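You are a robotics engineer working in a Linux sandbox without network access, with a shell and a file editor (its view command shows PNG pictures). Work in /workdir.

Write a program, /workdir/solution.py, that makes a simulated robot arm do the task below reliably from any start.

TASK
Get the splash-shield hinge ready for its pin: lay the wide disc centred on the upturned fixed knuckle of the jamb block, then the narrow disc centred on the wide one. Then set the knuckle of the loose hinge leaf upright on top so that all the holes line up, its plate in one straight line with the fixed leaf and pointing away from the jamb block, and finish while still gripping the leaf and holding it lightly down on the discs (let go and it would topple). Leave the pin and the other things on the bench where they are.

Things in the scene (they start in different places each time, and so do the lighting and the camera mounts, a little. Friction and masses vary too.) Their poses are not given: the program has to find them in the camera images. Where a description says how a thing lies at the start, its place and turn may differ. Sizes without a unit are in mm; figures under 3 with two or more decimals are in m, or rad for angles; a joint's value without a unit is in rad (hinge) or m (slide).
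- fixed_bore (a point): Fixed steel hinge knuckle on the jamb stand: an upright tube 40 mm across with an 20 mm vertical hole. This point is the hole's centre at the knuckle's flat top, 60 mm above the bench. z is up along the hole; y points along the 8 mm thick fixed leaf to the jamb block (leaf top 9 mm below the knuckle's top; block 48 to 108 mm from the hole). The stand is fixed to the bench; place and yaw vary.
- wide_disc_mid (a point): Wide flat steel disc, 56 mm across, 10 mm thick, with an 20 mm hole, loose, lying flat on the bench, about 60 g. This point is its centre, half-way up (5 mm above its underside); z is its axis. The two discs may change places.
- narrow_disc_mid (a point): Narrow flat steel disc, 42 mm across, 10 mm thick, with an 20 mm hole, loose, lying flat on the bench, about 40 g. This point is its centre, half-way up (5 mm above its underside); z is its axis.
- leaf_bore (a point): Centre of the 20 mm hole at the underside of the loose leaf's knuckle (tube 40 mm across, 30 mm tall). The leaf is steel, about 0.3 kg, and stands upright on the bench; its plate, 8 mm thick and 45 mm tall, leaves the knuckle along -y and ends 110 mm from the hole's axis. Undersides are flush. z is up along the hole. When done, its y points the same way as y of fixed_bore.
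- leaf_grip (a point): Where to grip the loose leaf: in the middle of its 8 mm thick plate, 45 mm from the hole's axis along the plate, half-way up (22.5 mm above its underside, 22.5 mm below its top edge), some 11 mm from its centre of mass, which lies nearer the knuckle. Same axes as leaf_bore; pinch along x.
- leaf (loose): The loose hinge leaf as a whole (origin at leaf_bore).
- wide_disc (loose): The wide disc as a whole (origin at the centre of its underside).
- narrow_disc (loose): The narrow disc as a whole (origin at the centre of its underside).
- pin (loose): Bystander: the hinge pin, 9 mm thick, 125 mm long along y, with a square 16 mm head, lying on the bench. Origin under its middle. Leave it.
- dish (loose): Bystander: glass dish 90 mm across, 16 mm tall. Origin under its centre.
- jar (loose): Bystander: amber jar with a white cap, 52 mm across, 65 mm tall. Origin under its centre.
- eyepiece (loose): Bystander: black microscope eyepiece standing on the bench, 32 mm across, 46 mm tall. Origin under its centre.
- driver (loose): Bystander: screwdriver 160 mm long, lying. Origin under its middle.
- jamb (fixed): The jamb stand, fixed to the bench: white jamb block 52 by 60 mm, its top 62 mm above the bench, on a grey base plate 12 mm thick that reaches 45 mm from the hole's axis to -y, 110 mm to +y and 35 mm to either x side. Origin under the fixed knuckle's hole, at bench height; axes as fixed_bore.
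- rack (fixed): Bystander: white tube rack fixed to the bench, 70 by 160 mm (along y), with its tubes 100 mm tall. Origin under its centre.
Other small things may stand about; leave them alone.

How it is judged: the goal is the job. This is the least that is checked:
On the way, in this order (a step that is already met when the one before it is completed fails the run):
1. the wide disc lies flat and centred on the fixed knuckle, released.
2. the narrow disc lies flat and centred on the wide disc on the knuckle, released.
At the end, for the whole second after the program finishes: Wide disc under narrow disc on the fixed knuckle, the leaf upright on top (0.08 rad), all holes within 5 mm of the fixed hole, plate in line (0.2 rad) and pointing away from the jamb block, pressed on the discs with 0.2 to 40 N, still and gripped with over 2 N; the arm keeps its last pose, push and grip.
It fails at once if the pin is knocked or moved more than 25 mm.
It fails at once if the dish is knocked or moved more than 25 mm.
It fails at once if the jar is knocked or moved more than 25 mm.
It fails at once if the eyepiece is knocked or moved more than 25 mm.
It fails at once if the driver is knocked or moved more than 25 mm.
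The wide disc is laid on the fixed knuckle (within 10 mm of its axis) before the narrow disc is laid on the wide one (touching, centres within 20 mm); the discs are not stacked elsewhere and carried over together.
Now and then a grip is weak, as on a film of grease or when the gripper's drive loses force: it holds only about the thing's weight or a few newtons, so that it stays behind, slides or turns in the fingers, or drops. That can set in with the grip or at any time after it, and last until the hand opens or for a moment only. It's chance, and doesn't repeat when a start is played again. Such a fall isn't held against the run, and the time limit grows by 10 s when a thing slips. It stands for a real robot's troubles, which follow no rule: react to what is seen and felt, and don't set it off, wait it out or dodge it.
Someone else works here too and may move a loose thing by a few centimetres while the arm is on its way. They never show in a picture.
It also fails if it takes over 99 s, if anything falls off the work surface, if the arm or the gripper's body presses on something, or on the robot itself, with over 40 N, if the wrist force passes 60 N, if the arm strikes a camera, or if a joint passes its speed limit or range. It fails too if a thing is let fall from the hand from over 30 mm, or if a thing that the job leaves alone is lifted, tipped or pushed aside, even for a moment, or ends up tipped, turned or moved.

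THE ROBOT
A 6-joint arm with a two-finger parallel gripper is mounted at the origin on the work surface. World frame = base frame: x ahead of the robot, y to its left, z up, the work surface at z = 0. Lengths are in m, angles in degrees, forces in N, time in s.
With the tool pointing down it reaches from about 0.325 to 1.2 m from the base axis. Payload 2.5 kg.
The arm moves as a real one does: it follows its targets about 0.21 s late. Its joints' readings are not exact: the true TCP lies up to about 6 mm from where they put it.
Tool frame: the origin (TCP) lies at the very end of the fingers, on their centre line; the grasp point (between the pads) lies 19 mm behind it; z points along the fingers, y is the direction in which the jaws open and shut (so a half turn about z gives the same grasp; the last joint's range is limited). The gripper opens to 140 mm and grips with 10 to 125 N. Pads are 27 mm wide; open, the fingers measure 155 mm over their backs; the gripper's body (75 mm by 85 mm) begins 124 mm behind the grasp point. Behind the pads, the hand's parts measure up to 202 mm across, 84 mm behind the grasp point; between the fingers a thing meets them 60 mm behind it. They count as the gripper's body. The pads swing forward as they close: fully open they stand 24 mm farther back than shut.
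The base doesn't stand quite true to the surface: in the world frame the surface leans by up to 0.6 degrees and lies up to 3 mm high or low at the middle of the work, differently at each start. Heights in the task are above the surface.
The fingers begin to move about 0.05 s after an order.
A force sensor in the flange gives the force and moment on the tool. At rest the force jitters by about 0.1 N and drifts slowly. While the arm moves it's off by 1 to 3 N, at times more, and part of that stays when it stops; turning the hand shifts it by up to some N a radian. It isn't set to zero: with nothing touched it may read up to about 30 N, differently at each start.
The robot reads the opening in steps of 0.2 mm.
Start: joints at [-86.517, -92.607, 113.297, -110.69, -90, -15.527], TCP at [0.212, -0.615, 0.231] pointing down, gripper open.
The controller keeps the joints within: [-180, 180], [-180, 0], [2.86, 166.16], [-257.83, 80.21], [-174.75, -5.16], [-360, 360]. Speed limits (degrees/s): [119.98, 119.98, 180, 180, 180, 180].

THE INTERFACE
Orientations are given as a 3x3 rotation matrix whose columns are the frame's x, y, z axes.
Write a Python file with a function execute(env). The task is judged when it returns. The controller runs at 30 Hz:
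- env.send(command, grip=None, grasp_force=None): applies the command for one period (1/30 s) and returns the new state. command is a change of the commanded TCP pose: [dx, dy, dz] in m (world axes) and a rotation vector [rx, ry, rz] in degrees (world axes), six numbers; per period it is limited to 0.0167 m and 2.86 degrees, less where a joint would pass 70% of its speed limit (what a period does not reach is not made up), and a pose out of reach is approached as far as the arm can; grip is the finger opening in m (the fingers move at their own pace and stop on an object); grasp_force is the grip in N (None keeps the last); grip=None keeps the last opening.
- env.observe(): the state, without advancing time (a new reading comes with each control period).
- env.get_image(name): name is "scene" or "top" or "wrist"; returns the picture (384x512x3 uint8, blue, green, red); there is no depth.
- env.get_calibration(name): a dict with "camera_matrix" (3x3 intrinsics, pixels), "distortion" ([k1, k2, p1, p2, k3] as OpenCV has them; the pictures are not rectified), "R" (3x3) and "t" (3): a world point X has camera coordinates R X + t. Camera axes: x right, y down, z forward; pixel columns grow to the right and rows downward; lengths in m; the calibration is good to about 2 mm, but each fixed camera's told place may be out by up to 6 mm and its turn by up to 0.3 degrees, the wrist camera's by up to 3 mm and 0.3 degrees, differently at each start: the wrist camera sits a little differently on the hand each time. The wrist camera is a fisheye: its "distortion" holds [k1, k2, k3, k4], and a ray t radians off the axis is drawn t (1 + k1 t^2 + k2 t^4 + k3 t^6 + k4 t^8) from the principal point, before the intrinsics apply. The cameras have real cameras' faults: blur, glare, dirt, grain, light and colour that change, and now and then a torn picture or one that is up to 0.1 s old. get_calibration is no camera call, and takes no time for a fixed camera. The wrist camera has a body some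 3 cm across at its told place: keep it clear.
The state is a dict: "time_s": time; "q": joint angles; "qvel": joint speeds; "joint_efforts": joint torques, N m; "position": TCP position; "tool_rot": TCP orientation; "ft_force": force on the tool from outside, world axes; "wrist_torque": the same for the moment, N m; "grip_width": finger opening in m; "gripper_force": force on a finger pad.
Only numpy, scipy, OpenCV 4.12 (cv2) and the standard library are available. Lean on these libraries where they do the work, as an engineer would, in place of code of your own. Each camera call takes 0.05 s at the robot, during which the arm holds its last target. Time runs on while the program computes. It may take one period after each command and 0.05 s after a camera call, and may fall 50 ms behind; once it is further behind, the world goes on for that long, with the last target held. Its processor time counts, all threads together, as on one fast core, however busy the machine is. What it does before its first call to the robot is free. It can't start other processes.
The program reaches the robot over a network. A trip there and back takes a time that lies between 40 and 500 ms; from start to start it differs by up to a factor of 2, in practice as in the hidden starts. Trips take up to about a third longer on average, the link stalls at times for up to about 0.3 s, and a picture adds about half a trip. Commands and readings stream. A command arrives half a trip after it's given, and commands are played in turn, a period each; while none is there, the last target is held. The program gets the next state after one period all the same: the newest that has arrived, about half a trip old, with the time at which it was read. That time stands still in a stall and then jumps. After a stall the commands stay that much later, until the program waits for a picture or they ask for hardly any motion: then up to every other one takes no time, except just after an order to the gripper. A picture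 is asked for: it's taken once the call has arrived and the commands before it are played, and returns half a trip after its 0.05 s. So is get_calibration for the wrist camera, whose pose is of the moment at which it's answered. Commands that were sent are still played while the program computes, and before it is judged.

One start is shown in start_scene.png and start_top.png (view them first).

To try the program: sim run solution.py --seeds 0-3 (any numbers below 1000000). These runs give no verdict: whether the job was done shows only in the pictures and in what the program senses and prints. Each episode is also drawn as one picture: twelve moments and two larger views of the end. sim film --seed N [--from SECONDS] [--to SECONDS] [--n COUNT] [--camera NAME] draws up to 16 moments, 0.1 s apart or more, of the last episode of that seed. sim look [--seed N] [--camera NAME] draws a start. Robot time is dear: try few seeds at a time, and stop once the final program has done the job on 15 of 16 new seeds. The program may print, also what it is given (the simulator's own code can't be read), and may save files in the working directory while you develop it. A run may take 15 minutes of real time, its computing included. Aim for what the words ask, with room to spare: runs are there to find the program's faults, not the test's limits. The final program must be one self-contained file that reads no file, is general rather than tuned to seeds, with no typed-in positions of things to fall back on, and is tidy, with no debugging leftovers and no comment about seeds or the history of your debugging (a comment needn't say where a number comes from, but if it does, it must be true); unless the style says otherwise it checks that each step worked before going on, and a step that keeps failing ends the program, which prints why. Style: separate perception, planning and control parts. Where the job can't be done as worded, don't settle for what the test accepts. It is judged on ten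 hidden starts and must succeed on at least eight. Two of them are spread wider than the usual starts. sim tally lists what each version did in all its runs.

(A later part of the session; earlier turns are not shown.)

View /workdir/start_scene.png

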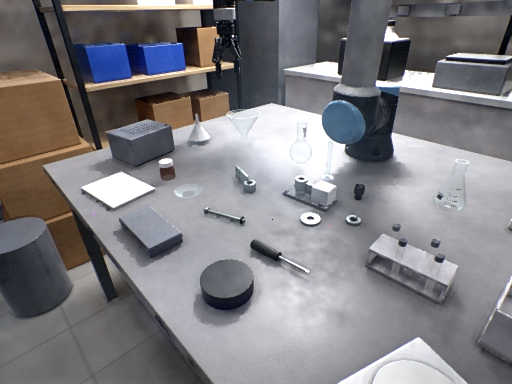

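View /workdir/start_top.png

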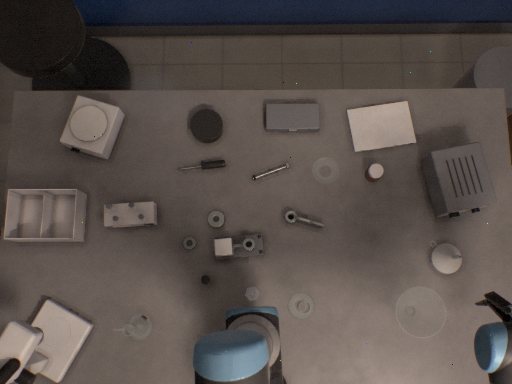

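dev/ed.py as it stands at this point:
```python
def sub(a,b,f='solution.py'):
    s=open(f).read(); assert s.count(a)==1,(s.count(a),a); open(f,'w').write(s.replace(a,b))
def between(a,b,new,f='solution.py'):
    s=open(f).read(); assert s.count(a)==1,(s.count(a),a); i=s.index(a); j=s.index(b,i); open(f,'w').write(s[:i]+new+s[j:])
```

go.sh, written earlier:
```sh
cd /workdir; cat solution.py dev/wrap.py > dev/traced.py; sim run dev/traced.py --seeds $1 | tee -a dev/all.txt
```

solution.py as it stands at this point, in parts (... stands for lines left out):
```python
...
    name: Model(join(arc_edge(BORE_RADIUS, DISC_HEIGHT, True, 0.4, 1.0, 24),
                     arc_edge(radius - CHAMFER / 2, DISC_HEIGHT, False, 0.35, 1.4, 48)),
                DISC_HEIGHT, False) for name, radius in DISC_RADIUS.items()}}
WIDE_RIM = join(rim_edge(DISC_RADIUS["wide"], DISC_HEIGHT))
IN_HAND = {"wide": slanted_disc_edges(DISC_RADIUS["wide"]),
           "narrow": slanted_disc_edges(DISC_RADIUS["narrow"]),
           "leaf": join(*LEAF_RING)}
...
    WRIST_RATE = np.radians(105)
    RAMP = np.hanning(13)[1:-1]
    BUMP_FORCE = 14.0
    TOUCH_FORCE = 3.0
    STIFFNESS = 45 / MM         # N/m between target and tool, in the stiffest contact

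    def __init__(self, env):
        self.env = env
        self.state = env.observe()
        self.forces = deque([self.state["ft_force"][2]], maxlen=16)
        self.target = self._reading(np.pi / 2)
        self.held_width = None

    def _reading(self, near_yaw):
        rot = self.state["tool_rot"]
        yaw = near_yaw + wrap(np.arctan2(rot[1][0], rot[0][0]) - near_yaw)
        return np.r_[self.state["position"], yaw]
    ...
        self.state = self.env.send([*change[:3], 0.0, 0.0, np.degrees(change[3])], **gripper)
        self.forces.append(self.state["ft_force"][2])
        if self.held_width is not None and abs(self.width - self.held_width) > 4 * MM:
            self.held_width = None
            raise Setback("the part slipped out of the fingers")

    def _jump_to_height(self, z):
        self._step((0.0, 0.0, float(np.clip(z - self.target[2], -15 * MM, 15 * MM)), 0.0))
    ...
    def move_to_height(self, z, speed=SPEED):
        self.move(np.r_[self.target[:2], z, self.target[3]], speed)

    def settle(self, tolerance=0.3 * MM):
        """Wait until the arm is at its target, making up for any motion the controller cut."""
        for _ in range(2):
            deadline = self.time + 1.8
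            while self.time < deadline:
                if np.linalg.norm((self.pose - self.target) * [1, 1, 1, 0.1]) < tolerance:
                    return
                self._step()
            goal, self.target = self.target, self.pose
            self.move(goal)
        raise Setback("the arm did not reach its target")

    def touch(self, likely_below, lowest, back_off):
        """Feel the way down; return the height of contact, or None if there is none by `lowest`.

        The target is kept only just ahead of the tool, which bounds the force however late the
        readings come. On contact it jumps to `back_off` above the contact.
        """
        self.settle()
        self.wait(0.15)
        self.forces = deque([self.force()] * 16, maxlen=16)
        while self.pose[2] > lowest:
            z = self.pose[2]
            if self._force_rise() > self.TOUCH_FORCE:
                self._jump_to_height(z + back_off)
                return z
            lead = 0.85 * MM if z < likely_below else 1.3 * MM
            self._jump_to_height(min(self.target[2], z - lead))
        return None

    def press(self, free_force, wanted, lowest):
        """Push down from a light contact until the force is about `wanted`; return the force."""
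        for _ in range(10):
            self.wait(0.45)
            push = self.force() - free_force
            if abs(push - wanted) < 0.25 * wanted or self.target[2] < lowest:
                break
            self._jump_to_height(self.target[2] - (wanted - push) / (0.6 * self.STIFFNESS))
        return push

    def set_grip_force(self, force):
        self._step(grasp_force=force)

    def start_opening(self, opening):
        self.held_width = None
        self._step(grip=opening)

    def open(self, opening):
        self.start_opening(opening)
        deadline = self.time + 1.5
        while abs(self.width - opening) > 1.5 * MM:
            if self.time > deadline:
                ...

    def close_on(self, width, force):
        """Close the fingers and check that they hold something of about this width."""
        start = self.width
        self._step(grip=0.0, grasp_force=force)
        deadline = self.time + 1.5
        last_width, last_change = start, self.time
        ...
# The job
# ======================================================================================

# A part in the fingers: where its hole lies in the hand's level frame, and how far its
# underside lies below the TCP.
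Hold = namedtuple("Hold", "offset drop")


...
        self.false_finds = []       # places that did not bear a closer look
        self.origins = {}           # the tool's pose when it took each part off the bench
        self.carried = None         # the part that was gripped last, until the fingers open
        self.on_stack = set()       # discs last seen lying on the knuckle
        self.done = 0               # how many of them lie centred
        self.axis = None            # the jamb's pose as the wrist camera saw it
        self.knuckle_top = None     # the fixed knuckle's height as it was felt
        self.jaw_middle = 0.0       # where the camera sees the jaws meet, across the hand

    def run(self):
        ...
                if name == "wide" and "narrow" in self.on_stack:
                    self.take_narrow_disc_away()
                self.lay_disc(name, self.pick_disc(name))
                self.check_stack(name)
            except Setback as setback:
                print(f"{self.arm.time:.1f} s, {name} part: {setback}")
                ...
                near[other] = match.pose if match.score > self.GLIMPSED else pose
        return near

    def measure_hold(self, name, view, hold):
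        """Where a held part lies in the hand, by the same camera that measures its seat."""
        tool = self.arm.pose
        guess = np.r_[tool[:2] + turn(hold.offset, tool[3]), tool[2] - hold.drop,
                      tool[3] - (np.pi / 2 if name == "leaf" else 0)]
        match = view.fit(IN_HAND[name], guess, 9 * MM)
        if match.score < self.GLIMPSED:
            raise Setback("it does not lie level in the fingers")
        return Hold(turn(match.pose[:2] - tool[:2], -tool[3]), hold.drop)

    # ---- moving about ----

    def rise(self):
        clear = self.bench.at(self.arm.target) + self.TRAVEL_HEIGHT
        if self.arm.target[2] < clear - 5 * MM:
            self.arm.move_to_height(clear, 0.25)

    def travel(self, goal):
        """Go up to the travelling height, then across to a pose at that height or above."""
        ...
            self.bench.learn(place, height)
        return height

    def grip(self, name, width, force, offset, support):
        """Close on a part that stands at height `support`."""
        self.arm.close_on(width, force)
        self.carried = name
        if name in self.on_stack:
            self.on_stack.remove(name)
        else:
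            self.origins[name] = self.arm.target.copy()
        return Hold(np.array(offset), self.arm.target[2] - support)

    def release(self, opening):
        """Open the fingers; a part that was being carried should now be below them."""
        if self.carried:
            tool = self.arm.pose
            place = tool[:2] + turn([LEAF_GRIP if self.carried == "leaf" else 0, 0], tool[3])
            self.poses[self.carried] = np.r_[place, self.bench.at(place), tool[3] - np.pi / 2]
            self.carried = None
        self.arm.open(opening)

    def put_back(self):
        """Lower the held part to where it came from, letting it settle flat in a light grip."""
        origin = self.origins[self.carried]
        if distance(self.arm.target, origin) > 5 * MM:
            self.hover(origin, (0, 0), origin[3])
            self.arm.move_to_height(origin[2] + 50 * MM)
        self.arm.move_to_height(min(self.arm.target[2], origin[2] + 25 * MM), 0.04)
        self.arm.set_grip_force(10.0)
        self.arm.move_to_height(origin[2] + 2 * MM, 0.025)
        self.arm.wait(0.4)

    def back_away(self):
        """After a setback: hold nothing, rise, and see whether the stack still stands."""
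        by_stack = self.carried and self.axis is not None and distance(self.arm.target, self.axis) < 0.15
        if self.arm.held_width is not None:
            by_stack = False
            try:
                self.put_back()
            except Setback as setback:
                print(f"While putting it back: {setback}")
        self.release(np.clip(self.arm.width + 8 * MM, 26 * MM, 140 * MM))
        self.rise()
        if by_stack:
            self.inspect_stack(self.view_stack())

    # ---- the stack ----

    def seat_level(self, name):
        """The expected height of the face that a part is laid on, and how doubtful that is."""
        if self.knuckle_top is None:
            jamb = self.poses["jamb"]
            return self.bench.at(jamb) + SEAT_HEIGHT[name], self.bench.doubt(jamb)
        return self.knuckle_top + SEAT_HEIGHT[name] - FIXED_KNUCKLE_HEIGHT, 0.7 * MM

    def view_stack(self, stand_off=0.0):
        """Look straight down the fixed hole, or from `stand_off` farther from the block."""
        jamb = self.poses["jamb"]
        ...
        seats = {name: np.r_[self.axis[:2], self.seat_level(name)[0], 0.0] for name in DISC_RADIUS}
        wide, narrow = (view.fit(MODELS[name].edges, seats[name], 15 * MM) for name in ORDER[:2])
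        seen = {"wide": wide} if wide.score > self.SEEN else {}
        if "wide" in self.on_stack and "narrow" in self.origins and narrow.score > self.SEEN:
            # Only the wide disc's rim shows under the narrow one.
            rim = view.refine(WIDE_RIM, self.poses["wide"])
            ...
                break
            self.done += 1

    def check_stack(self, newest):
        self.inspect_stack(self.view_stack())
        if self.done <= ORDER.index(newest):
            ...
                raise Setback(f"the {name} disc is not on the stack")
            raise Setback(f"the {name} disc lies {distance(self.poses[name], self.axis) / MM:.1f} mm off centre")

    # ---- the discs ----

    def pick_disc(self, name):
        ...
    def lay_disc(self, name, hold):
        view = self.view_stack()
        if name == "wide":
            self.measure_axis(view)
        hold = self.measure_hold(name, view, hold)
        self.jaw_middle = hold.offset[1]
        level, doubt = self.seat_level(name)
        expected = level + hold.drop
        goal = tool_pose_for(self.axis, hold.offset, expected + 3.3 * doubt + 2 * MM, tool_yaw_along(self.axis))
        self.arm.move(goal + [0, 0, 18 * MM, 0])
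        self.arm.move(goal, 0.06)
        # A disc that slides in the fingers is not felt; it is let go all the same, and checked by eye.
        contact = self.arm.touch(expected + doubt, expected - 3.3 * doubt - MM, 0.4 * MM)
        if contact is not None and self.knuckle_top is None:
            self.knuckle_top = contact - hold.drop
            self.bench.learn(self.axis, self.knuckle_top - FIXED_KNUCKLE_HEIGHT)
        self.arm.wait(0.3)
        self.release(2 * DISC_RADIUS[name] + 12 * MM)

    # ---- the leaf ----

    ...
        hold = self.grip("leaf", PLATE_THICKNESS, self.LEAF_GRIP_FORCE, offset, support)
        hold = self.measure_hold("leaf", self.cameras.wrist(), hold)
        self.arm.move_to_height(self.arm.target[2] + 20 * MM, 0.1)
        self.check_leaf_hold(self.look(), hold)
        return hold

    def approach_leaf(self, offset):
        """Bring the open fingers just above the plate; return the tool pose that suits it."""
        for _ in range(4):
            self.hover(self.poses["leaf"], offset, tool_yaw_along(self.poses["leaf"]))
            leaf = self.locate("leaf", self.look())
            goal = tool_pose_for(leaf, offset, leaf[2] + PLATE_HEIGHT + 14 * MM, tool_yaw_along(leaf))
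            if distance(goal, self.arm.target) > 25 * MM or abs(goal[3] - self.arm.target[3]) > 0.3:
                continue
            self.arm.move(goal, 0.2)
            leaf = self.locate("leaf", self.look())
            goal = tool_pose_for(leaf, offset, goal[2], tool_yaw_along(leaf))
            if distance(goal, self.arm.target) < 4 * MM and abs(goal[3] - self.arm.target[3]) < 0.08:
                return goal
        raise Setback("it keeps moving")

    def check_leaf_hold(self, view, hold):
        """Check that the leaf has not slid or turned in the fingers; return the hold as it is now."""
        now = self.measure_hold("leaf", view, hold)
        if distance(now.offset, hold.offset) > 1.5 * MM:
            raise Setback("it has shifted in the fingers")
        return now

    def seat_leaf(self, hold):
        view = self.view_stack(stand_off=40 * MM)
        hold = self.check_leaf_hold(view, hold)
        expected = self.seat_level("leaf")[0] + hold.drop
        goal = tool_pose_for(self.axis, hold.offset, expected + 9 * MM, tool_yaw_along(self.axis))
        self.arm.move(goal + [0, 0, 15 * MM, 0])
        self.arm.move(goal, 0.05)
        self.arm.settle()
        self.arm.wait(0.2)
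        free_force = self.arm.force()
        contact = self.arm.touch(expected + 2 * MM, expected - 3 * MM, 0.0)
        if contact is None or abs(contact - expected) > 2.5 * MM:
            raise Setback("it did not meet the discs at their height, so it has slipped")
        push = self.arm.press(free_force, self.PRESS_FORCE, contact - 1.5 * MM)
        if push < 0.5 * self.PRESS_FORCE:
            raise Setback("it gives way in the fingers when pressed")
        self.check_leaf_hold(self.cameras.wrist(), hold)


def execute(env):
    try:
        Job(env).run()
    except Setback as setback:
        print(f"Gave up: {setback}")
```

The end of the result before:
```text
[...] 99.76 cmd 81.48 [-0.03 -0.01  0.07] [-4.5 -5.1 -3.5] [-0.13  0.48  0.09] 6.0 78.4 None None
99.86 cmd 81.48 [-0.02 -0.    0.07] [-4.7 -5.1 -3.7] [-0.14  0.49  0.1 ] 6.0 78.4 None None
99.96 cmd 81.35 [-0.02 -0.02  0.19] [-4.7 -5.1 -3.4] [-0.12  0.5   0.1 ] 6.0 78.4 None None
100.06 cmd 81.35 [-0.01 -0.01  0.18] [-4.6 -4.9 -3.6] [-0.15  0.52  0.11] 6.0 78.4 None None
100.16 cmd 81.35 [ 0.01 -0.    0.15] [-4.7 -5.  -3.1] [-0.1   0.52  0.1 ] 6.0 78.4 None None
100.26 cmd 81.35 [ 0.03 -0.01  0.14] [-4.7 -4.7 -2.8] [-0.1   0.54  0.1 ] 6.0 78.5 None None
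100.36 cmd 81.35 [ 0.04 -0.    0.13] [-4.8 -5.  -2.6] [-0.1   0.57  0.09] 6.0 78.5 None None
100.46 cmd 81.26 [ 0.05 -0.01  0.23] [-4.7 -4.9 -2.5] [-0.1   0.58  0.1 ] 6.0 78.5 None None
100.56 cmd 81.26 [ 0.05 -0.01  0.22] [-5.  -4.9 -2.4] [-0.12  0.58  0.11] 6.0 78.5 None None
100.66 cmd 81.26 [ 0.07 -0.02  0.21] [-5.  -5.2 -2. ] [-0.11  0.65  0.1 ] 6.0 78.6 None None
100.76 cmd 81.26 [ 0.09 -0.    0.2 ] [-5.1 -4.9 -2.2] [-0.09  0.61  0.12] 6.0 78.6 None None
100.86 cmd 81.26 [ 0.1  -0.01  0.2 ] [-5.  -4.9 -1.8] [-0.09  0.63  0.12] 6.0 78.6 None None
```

```bash
cd /workdir; cat > dev/e4.py <<'E'
from ed import *
between("    def settle(self","    def start_opening",'''    def settle(self, tolerance=0.3 * MM):
        """Wait until the arm rests at its target, making up for any motion the controller cut."""
        scale = np.array([1, 1, 1, 0.1])
        for _ in range(2):
            deadline = self.time + 1.8
            resting_at, resting_since = self.pose, self.time
            while self.time < deadline:
                if np.linalg.norm((self.pose - resting_at) * scale) > 0.08 * MM:
                    resting_at, resting_since = self.pose, self.time
                error = np.linalg.norm((self.pose - self.target) * scale)
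                if error < tolerance or (error < 1.2 * MM and self.time > resting_since + 0.12):
                    return
                self._step()
            goal, self.target = self.target, self.pose
            self.move(goal)
        raise Setback("the arm did not reach its target")

    def touch(self, likely_below, lowest, back_off, lead=1.3 * MM):
        """Feel the way down; return the height of contact, or None if there is none by `lowest`.

        The target is kept only `lead` ahead of the tool, and less where contact is likely, which
        bounds the force however late the readings come. On contact the target jumps to
        `back_off` above it.
        """
        self.settle()
        self.wait(0.15)
        self.forces.extend([self.force()] * self.forces.maxlen)
        while self.pose[2] > lowest:
            z = self.pose[2]
            if self._force_rise() > self.TOUCH_FORCE:
                self._jump_to_height(z + back_off)
                return z
            self._jump_to_height(min(self.target[2], z - (self.CAREFUL_LEAD if z < likely_below else lead)))
        self._jump_to_height(lowest)
        return None

    def press(self, free_force, wanted, lowest):
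        """Push down from a light contact until the force is about `wanted`; return the force."""
        for _ in range(6):
            self.wait(0.5)
            push = self.force() - free_force
            if abs(push - wanted) < 0.25 * wanted or (push < wanted and self.target[2] <= lowest + 1e-6):
                break
            self._jump_to_height(max(self.target[2] - (wanted - push) / self.STIFFNESS, lowest))
        return push

    def grip_is_weak(self):
        return self.state["gripper_force"] < 0.5 * self.grip_force

''')
sub('''    TOUCH_FORCE = 3.0
    STIFFNESS = 45 / MM         # N/m between target and tool, in the stiffest contact
''','''    TOUCH_FORCE = 2.7
    CAREFUL_LEAD = 0.85 * MM    # on the bare bench, each mm of lead can press with about 45 N
    STIFFNESS = 20 / MM         # N per m of lead, on the high side, when pressing on the stack
''')
sub("        self.held_width = None\n\n    def _reading","        self.held_width = None\n        self.grip_force = 0.0\n\n    def _reading")
sub("        start = self.width\n","        start, self.grip_force = self.width, force\n")
sub('''WIDE_RIM = join(rim_edge(DISC_RADIUS["wide"], DISC_HEIGHT))''','''WIDE_RIM = join(rim_edge(DISC_RADIUS["wide"], DISC_HEIGHT))
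LEAF_RIM = join(LEAF_RING[1])''')
sub('''# A part in the fingers: where its hole lies in the hand's level frame, and how far its
# underside lies below the TCP.
Hold = namedtuple("Hold", "offset drop")''','''# A part in the fingers: where its hole lies in the hand's level frame, how far its underside
# lies below the TCP, and (for the leaf) how far it seems to, going by its size in the picture.
Hold = namedtuple("Hold", "offset drop seeming_drop", defaults=[None])''')
between("    def measure_hold","    # ---- moving about",'''    def measure_hold(self, name, view, hold):
        """Where a held part lies in the hand, by the same camera that measures its seat."""
        tool = self.arm.pose
        guess = np.r_[tool[:2] + turn(hold.offset, tool[3]), tool[2] - hold.drop,
                      tool[3] - (np.pi / 2 if name == "leaf" else 0)]
        match = view.fit(IN_HAND[name], guess, 9 * MM)
        if match.score < self.GLIMPSED:
            self.sag = 50 * MM if name == "leaf" else DISC_RADIUS[name]
            raise Setback("it does not lie level in the fingers")
        offset = turn(match.pose[:2] - tool[:2], -tool[3])
        if name != "leaf":
            return Hold(offset, hold.drop)
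        for _ in range(3):
            match = view.refine(LEAF_RIM, match.pose, POSITION)
        return Hold(offset, hold.drop, tool[2] - match.pose[2])

''')
between("    def grip(self","    def release",'''    def grip(self, name, width, force, offset, support):
        """Close on a part that stands at height `support`; grip anew if the grip feels weak."""
        self.arm.close_on(width, force)
        if self.arm.grip_is_weak():
            self.arm.open(width + 14 * MM)
            self.arm.close_on(width, force)
        self.carried, self.sag = name, 0.0
        if name in self.on_stack:
            self.on_stack.remove(name)
        else:
            self.origins[name] = self.arm.target.copy()
        return Hold(np.array(offset), self.arm.target[2] - support)

''')
between("    def put_back","    # ---- the stack",'''    def put_back(self):
        """Lower the held part to where it came from, until it touches the bench."""
        origin = self.origins[self.carried]
        if distance(self.arm.target, origin) > 5 * MM:
            self.hover(origin, (0, 0), origin[3])
        self.arm.move_to_height(min(self.arm.target[2], origin[2] + self.sag + 8 * MM), 0.12)
        self.arm.touch(-np.inf, origin[2] + 1.5 * MM, 0.5 * MM, lead=1.8 * MM)
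        self.arm.wait(0.2)

    def back_away(self):
        """After a setback: hold nothing, and see whether a dropped part has upset the stack."""
        if self.arm.held_width is not None:
            try:
                self.put_back()
            except Setback as setback:
                print(f"While putting it back: {setback}")
        dropped = self.carried and self.arm.held_width is None
        self.release(np.clip(self.arm.width + 8 * MM, 26 * MM, 140 * MM))
        self.arm.wait(0.3)
        if dropped and self.axis is not None and distance(self.arm.target, self.axis) < 0.13:
            self.inspect_stack(self.view_stack())

''')
sub("        self.on_stack = set()       #","        self.sag = 0.0              # how far it may have sunk in the fingers\n        self.on_stack = set()       #")
sub('''"narrow" in self.origins and narrow.score > self.SEEN:''','''"narrow" in self.origins and narrow.score > max(self.SEEN, wide.score - 0.15):''')
between("    def check_stack","    # ---- the discs",'''    def check_stack(self, view, count):
        """Check that the first `count` discs lie centred on the knuckle."""
        self.inspect_stack(view)
        if self.done < count:
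            name = ORDER[self.done]
            if name not in self.on_stack:
                raise Setback(f"the {name} disc is not on the stack")
            offset = distance(self.poses[name], self.axis)
            raise Setback(f"the {name} disc lies {offset / MM:.1f} mm off centre")

''')
sub("self.check_stack(name)","self.check_stack(self.view_stack(), ORDER.index(name) + 1)")
sub('''            self.measure_axis(view)
        hold''','''            self.measure_axis(view)
        else:
            self.check_stack(view, 1)
        hold''')
sub('''        if contact is not None and self.knuckle_top is None:
            self.knuckle_top = contact - hold.drop
            self.bench.learn(self.axis, self.knuckle_top - FIXED_KNUCKLE_HEIGHT)
        self.arm.wait(0.3)
        self.release(2 * DISC_RADIUS[name] + 12 * MM)
''','''        if contact is not None:
            self.felt_bases.append(contact - hold.drop - SEAT_HEIGHT[name])
        self.arm.wait(0.3)
        self.release(2 * DISC_RADIUS[name] + 12 * MM)
''')
sub('''        self.knuckle_top = None     # the fixed knuckle's height as it was felt
''','''        self.felt_bases = []        # the height of its base, going by each disc's contact
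''')
between("        if self.knuckle_top is None:","    def view_stack",'''        if self.felt_bases:
            # A disc that has sunk in the fingers touches early, so the lowest is trusted.
            return min(self.felt_bases) + SEAT_HEIGHT[name], 0.7 * MM
        jamb = self.poses["jamb"]
        return self.bench.at(jamb) + SEAT_HEIGHT[name], self.bench.doubt(jamb)

''')
sub("contact = self.arm.touch(expected + doubt, expected - 3.3 * doubt - MM, 0.4 * MM)","contact = self.arm.touch(expected + doubt, expected - 3.3 * doubt - 3 * MM, 0.4 * MM)")
between("    def approach_leaf","def execute",'''    def approach_leaf(self, offset):
        """Bring the open fingers just above the plate or about it; return the pose that suits it."""
        def aim():
            leaf = self.poses["leaf"]
            goal = tool_pose_for(leaf, offset, self.bench.at(leaf) + PLATE_HEIGHT + 14 * MM, tool_yaw_along(leaf))
            return goal, distance(goal, self.arm.target) + 0.05 * abs(goal[3] - self.arm.target[3])

        for _ in range(5):
            goal, error = aim()
            if error > 30 * MM:
                self.hover(goal, (0, 0), goal[3])
            self.locate("leaf", self.look())
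            goal, error = aim()
            if error < 5 * MM and self.arm.target[2] < goal[2] + 2 * MM:
                return goal
            if error < 30 * MM:
                self.arm.move_to_height(max(self.arm.target[2], goal[2]), 0.2)
                self.arm.move(goal, 0.2)
        raise Setback("it keeps moving")

    def check_leaf_hold(self, view, hold):
        """Check that the leaf has not slid or turned in the fingers."""
        now = self.measure_hold("leaf", view, hold)
        sunk = now.seeming_drop - hold.seeming_drop
        if sunk > 5 * MM or distance(now.offset, hold.offset) > 2.2 * MM:
            self.sag = 1.5 * max(sunk, 0) + 5 * MM
            raise Setback("it has shifted in the fingers")

    def seat_leaf(self, hold):
        view = self.view_stack(stand_off=40 * MM)
        self.check_leaf_hold(view, hold)
        self.check_stack(view, 2)
        expected = self.seat_level("leaf")[0] + hold.drop
        goal = tool_pose_for(self.axis, hold.offset, expected + 9 * MM, tool_yaw_along(self.axis))
        self.sag = 15 * MM
        self.arm.move(goal + [0, 0, 15 * MM, 0])
        self.arm.move(goal, 0.04)
        self.arm.settle()
        self.arm.wait(0.15)
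        free_force = self.arm.force()
        contact = self.arm.touch(expected + 1.5 * MM, expected - 2 * MM, -0.3 * MM)
        if contact is not None and contact > expected + 2.5 * MM:
            raise Setback("it met the discs too high up, so it has turned in the fingers")
        push = self.arm.press(free_force, self.PRESS_FORCE, self.arm.target[2] - 0.7 * MM)
        if push < 1.2:
            raise Setback("it does not press on the discs")
        self.check_leaf_hold(self.cameras.wrist(), hold)


''')
sub('''        self.check_leaf_hold(self.look(), hold)
        return hold''','''        self.check_leaf_hold(self.look(), hold)
        if self.arm.grip_is_weak():
            raise Setback("the grip has gone weak")
        return hold''')
E
python3 dev/e4.py; sh dev/go.sh 3-6
```

```text
seed 3: ran (65.02 s, 0.54 s of it while the program computed)
  peaks (forces smoothed over 0.04 s; joint_speed as a share of its limit): {'wrist_N': 16.91, 'joint_speed': 0.46}; upsets: ['wide_disc was moved 25 mm at 3.7 s']
  printed:
    0.1-0.1 find_parts 0.0000 -> wide:M([573.9 149.5 0.0 0.0d] 0.92) narrow:M([475.6 -90.3 0.0 0.0d] 0.84) leaf:M([578.2 -268.5 0.0 -35.2d] 0.75) jamb:M([669.7 -10.0 0.0 3.0d] 0.90)
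    5.1-5.1 find_part_near 0.0750 -> (wide M([554.6 178.2 0.0 0.0d] 0.91))
    6.4-6.4 find_part_near 0.0750 -> (wide M([554.3 178.3 0.0 0.0d] 0.90))
    6.4-6.4 choose_grasp_yaw 0.0740 1.6232 -> 1.0472
    9.0-9.0 find_part_near 0.0750 -> (wide M([555.8 178.9 0.0 0.0d] 0.88))
         fit [555.3 178.3   0. ] 0.84
    9.6-15.1 touch -0.0006 -0.0184 0.0046 -> -0.0093
    9.6-15.1 touch_bench 0.0740 0.0046 0.0000 -> -0.0041
    19.0-19.0 find_part_near 0.0350 -> (jamb M([663.9 -1.8 -3.1 2.8d] 0.83))
         fit [664.   -2.9  -3.1] 0.87
         fit [685.6 -80.  119.4] 0.83
    19.0-19.0 measure_hold wide -> ([-1.3  0.4] -0.0006 None)
    20.3-22.8 touch 0.0578 0.0481 0.0004 -> 0.0562
         fit [664.   -1.7  56.8] 0.89
         fit [663.2   0.   66.8] 0.55
    25.4-25.4 inspect_stack  -> None
    27.4-27.4 find_part_near 0.0750 -> (narrow M([471.8 -81.2 -3.0 0.0d] 0.90))
    27.4-27.4 choose_grasp_yaw 0.0600 1.6192 -> 1.1479
    29.8-29.8 find_part_near 0.0750 -> (narrow M([472.5 -80.6 -3.0 0.0d] 0.90))
         fit [472.2 -81.3  -3. ] 0.87
    30.4-34.3 touch -0.0032 -0.0148 0.0039 -> -0.0090
    30.4-34.3 touch_bench 0.0600 0.0039 0.0000 -> -0.0059
         fit [664.1  -1.5  56.8] 0.89
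         fit [663.3   0.1  66.8] 0.55
    37.9-37.9 inspect_stack  -> None
         fit [679.5 -72.5 116.7] 0.84
    37.9-37.9 measure_hold narrow -> ([-0.5  0.4] 0.0008 None)
    39.1-40.9 touch 0.0683 0.0623 0.0004 -> 0.0674
         fit [664.4  -1.8  56.6] 0.75
         fit [664.3  -2.2  66.6] 0.91
         rim [664.   -1.7  56.8] 0.6
    43.5-43.5 inspect_stack  -> None
    45.6-45.6 find_part_near 0.0750 -> (leaf M([573.7 -260.0 -5.9 -35.0d] 0.87))
    47.1-47.1 find_part_near 0.0750 -> (leaf M([573.9 -260.5 -5.9 -34.9d] 0.79))
    48.2-50.3 touch -0.0042 -0.0133 0.0045 -> -0.0058
    48.2-50.3 touch_bench 0.0260 0.0045 -> -0.0056
         fit [ 574.2 -261.    -5.4] 0.83
    51.6-51.6 measure_hold leaf -> ([44.8  0.1] 0.0043 0.0102)
         fit [ 574.  -260.4   14.2] 0.79
    53.3-53.3 measure_hold leaf -> ([45.1  0.1] 0.0043 0.0097)
         fit [679.5 -67.  113.3] 0.64
    56.3-56.3 measure_hold leaf -> ([44.8  0.1] 0.0043 -0.0005)
         fit [664.3  -0.5  56.6] 0.76
         fit [664.4  -2.   66.6] 0.89
         rim [664.1  -0.9  56.8] 0.63
    56.3-56.3 inspect_stack  -> None
    58.4-60.8 touch 0.0824 0.0789 -0.0003 -> 0.0804
    60.8-61.3 press -2.3565 7.0000 0.0794 -> 6.4902
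         fit [664.3  -2.8  76. ] 0.81
    61.7-61.7 measure_hold leaf -> ([44.9 -0.1] 0.0043 0.0057)
    Done: the leaf is held down on both discs.
    END 61.3 [4.1, 4.1, 3.9, 4.1] 79.81097102165222 0.005704
    log dev/d/run_2178490.pk
seed 4: ran (63.48 s, 0.39 s of it while the program computed)
  peaks (forces smoothed over 0.04 s; joint_speed as a share of its limit): {'wrist_N': 22.88, 'joint_speed': 0.48}
  printed:
    0.1-0.1 find_parts 0.0000 -> wide:M([453.5 203.7 0.0 0.0d] 0.78) narrow:M([548.8 49.2 0.0 0.0d] 0.85) leaf:M([602.0 -285.4 0.0 42.8d] 0.85) jamb:M([648.4 166.6 0.0 -15.0d] 0.89)
    5.2-5.2 find_part_near 0.0750 -> (wide M([453.0 208.2 0.0 0.0d] 0.90))
    5.2-5.2 choose_grasp_yaw 0.0740 1.3090 -> 0.9425
    7.8-7.8 find_part_near 0.0750 -> (wide M([454.2 207.7 0.0 0.0d] 0.92))
         fit [453.8 206.9   0. ] 0.92
    8.4-12.1 touch -0.0002 -0.0193 0.0046 -> -0.0033
    8.4-12.1 touch_bench 0.0740 0.0046 0.0000 -> 0.0019
    15.9-15.9 find_part_near 0.0350 -> (jamb M([649.3 171.5 1.5 -14.1d] 0.79))
         fit [649.2 171.4   1.5] 0.83
         fit [642.7  97.9 124. ] 0.85
    15.9-15.9 measure_hold wide -> ([1.7 0.2] -0.0006 None)
    17.2-19.9 touch 0.0624 0.0530 0.0004 -> 0.0606
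         fit [648.  170.3  61.2] 0.85
         fit [646.8 170.7  71.2] 0.5
    22.6-22.6 inspect_stack  -> None
    24.5-24.5 find_part_near 0.0750 -> (narrow M([549.9 54.6 1.4 0.0d] 0.91))
    24.5-24.5 choose_grasp_yaw 0.0600 1.3249 -> 0.4348
    27.4-27.4 find_part_near 0.0750 -> (narrow M([552.3 53.6 1.4 0.0d] 0.93))
         fit [551.6  53.1   1.4] 0.92
    27.9-30.2 touch 0.0003 -0.0079 0.0039 -> -0.0016
    27.9-30.2 touch_bench 0.0600 0.0039 0.0000 -> 0.0015
         fit [647.9 170.4  61.2] 0.85
         fit [646.9 170.4  71.2] 0.49
    34.0-34.0 inspect_stack  -> None
         fit [644.7 102.4 122.7] 0.83
    34.0-34.0 measure_hold narrow -> ([1.7 0.2] 0.0008 None)
    35.2-37.2 touch 0.0727 0.0667 0.0004 -> 0.0717
         fit [648.2 170.   60.9] 0.73
         fit [648.1 170.   70.9] 0.9
         rim [649.1 170.1  61.2] 0.58
    39.9-39.9 inspect_stack  -> None
    42.5-42.5 find_part_near 0.0750 -> (leaf M([602.1 -281.4 0.9 45.0d] 0.92))
    44.1-44.1 find_part_near 0.0750 -> (leaf M([602.1 -281.5 0.9 44.3d] 0.85))
    45.1-48.0 touch 0.0037 -0.0085 0.0045 -> 0.0014
    45.1-48.0 touch_bench 0.0260 0.0045 -> 0.0016
         fit [ 602.  -281.8    1.8] 0.88
    49.3-49.3 measure_hold leaf -> ([45.1  0.6] 0.0043 0.0146)
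         fit [ 601.3 -281.5   21.3] 0.84
    51.0-51.0 measure_hold leaf -> ([45.2  0.7] 0.0043 0.0154)
         fit [645.1 105.5 118.8] 0.66
    54.5-54.5 measure_hold leaf -> ([44.9  0.4] 0.0043 0.0086)
         fit [648.6 171.3  60.9] 0.63
         fit [648.  169.9  70.9] 0.91
         rim [649.7 170.5  61.2] 0.46
    54.5-54.5 inspect_stack  -> None
    56.5-59.1 touch 0.0867 0.0832 -0.0003 -> 0.0847
    59.1-59.6 press -7.5949 7.0000 0.0837 -> 6.7457
         fit [648.9 170.8  80.3] 0.74
    60.1-60.1 measure_hold leaf -> ([44.5  0.9] 0.0043 0.0125)
    Done: the leaf is held down on both discs.
    END 59.6 [-0.8, -0.9, -0.9, -0.9] 80.05470514297485 0.005704
    log dev/d/run_2178568.pk
seed 5: ran (63.29 s, 0.57 s of it while the program computed)
  peaks (forces smoothed over 0.04 s; joint_speed as a share of its limit): {'wrist_N': 20.87, 'joint_speed': 0.57}
  printed:
    0.0-0.0 find_parts 0.0000 -> wide:M([426.4 -103.3 0.0 0.0d] 0.81) narrow:M([407.4 393.3 0.0 0.0d] 0.96) leaf:M([550.5 -104.1 0.0 -14.2d] 0.80) jamb:M([637.6 63.0 0.0 -7.5d] 0.89)
    6.1-6.1 find_part_near 0.0750 -> (wide M([421.4 -99.6 0.0 0.0d] 0.80))
    6.1-6.1 choose_grasp_yaw 0.0740 2.9039 -> 2.4850
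    8.5-8.5 find_part_near 0.0750 -> (wide M([420.6 -97.5 0.0 0.0d] 0.86))
         fit [421. -98.   0.] 0.82
    9.1-14.3 touch -0.0005 -0.0186 0.0046 -> -0.0086
    9.1-14.3 touch_bench 0.0740 0.0046 0.0000 -> -0.0035
    18.1-18.1 find_part_near 0.0350 -> (jamb M([636.1 69.3 -2.4 -7.2d] 0.82))
         fit [636.   68.5  -2.4] 0.76
         fit [641.5  -8.1 120.2] 0.78
    18.1-18.1 measure_hold wide -> ([-0.2 -0.5] -0.0006 None)
    19.3-21.6 touch 0.0589 0.0480 0.0004 -> 0.0583
         fit [636.2  67.9  58.8] 0.8
         fit [634.8  69.   68.8] 0.47
    24.1-24.1 inspect_stack  -> None
    26.6-26.6 find_part_near 0.0750 -> (narrow M([403.0 395.2 -2.5 0.0d] 0.89))
    26.6-26.6 choose_grasp_yaw 0.0600 1.4450 -> 1.6545
    28.8-28.8 find_part_near 0.0750 -> (narrow M([402.6 394.0 -2.5 0.0d] 0.81))
         fit [402.8 393.4  -2.5] 0.8
    29.4-32.3 touch -0.0005 -0.0204 0.0039 -> -0.0022
    29.4-32.3 touch_bench 0.0600 0.0039 0.0000 -> 0.0009
         fit [636.3  68.   58.8] 0.81
         fit [634.7  69.1  68.8] 0.47
    36.6-36.6 inspect_stack  -> None
         fit [640.9  -1.6 119.8] 0.75
    36.6-36.6 measure_hold narrow -> ([ 0.6 -1.1] 0.0008 None)
    37.8-39.7 touch 0.0704 0.0643 0.0004 -> 0.0690
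         fit [635.5  69.   58.1] 0.7
         fit [635.6  69.   68.1] 0.87
         rim [636.3  68.3  58.8] 0.5
    42.2-42.2 inspect_stack  -> None
    44.0-44.0 find_part_near 0.0750 -> (leaf M([552.2 -98.6 -3.0 -15.7d] 0.85))
    45.6-45.6 find_part_near 0.0750 -> (leaf M([552.1 -99.1 -3.0 -15.9d] 0.82))
    46.6-48.8 touch -0.0019 -0.0090 0.0045 -> -0.0041
    46.6-48.8 touch_bench 0.0260 0.0045 -> -0.0039
         fit [551.8 -99.5  -3.7] 0.73
    50.0-50.0 measure_hold leaf -> ([44.6 -0.6] 0.0043 0.0120)
         fit [551.3 -99.   15.9] 0.72
    51.5-51.5 measure_hold leaf -> ([44.8 -0.5] 0.0043 0.0101)
         fit [640.8   2.7 115.6] 0.61
    54.1-54.1 measure_hold leaf -> ([45.  -0.5] 0.0043 -0.0007)
         fit [636.1  70.1  58.1] 0.76
         fit [635.8  69.1  68.1] 0.84
         rim [636.6  67.9  58.8] 0.67
    54.1-54.1 inspect_stack  -> None
    56.0-58.6 touch 0.0839 0.0804 -0.0003 -> 0.0817
    58.6-59.7 press -5.2671 7.0000 0.0807 -> 6.5039
         fit [636.1  68.4  77.3] 0.61
    60.0-60.0 measure_hold leaf -> ([44.6 -0.4] 0.0043 0.0115)
    Done: the leaf is held down on both discs.
    END 59.7 [1.2, 1.5, 1.3, 1.4] 78.51708769798279 0.005952000000000001
    log dev/d/run_2178516.pk
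seed 6: ran (59.1 s, 0.5 s of it while the program computed)
  peaks (forces smoothed over 0.04 s; joint_speed as a share of its limit): {'wrist_N': 17.88, 'joint_speed': 0.54}
  printed:
    0.0-0.0 find_parts 0.0000 -> wide:M([566.8 -104.3 0.0 0.0d] 0.92) narrow:M([556.7 148.5 0.0 0.0d] 0.83) leaf:M([564.7 -205.2 0.0 -30.7d] 0.93) jamb:M([695.1 103.3 0.0 -3.0d] 0.89)
    4.9-4.9 find_part_near 0.0750 -> (wide M([564.9 -95.8 0.0 0.0d] 0.91))
    4.9-4.9 choose_grasp_yaw 0.0740 1.5184 -> 2.5133
    7.7-7.7 find_part_near 0.0750 -> (wide M([564.1 -96.5 0.0 0.0d] 0.92))
         fit [564.7 -96.9   0. ] 0.89
    8.3-11.6 touch -0.0009 -0.0176 0.0046 -> -0.0045
    8.3-11.6 touch_bench 0.0740 0.0046 0.0000 -> 0.0007
    15.3-15.3 find_part_near 0.0350 -> (jamb M([693.3 109.7 0.6 -3.9d] 0.74))
         fit [693.2 108.7   0.6] 0.84
         fit [704.6  33.3 123.1] 0.74
    15.3-15.3 measure_hold wide -> ([ 0.3 -0.6] -0.0006 None)
    16.5-19.2 touch 0.0618 0.0510 0.0004 -> 0.0601
         fit [692.8 109.7  60.6] 0.81
         fit [692.7 109.3  70.6] 0.4
    21.8-21.8 inspect_stack  -> None
    23.5-23.5 find_part_near 0.0750 -> (narrow M([555.0 154.9 0.6 0.0d] 0.86))
    23.5-23.5 choose_grasp_yaw 0.0600 1.5030 -> 2.3407
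    26.1-26.1 find_part_near 0.0750 -> (narrow M([554.6 154.0 0.6 0.0d] 0.87))
         fit [555.2 153.4   0.6] 0.8
    26.7-29.1 touch 0.0003 -0.0110 0.0039 -> -0.0018
    26.7-29.1 touch_bench 0.0600 0.0039 0.0000 -> 0.0013
         fit [692.9 109.8  60.6] 0.82
         fit [692.6 109.5  70.6] 0.38
    32.8-32.8 inspect_stack  -> None
         fit [701.9  38.8 122.2] 0.8
    32.8-32.8 measure_hold narrow -> ([ 0.4 -0.9] 0.0008 None)
    34.1-35.8 touch 0.0722 0.0661 0.0004 -> 0.0714
         fit [693.1 109.9  60.6] 0.62
         fit [692.6 109.7  70.6] 0.82
         rim [694.6 109.6  60.6] 0.46
    38.3-38.3 inspect_stack  -> None
    40.5-40.5 find_part_near 0.0750 -> (leaf M([564.2 -197.5 0.5 -31.4d] 0.90))
    42.0-42.0 find_part_near 0.0750 -> (leaf M([564.2 -197.6 0.5 -31.4d] 0.82))
    43.1-44.9 touch 0.0019 -0.0052 0.0045 -> 0.0004
    43.1-44.9 touch_bench 0.0260 0.0045 -> 0.0007
         fit [ 564.  -197.6    0.8] 0.84
    46.1-46.1 measure_hold leaf -> ([44.8 -0.5] 0.0043 0.0082)
         fit [ 563.6 -197.3   20.4] 0.8
    47.7-47.7 measure_hold leaf -> ([44.8 -0.4] 0.0043 0.0088)
         fit [701.7  42.6 118.5] 0.48
    50.9-50.9 measure_hold leaf -> ([44.3 -0.5] 0.0043 0.0038)
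         fit [693.1 111.5  60.6] 0.68
         fit [692.7 110.2  70.6] 0.89
         rim [694.7 110.1  60.6] 0.56
    50.9-50.9 inspect_stack  -> None
    52.6-54.9 touch 0.0864 0.0829 -0.0003 -> 0.0845
    54.9-55.4 press -0.6113 7.0000 0.0835 -> 5.6311
         fit [693.1 109.1  80.1] 0.6
    55.8-55.8 measure_hold leaf -> ([45.2 -0.2] 0.0043 0.0052)
    Done: the leaf is held down on both discs.
    END 55.4 [5.0, 4.9, 4.9, 4.9] 78.55769276618958 0.005952000000000001
    log dev/d/run_2178477.pk
seed 3 drawn, picture: /workdir/pics/film_10_3.png
seed 4 drawn, picture: /workdir/pics/film_10_4.png
seed 5 drawn, picture: /workdir/pics/film_10_5.png
seed 6 drawn, picture: /workdir/pics/film_10_6.png
4 run
```

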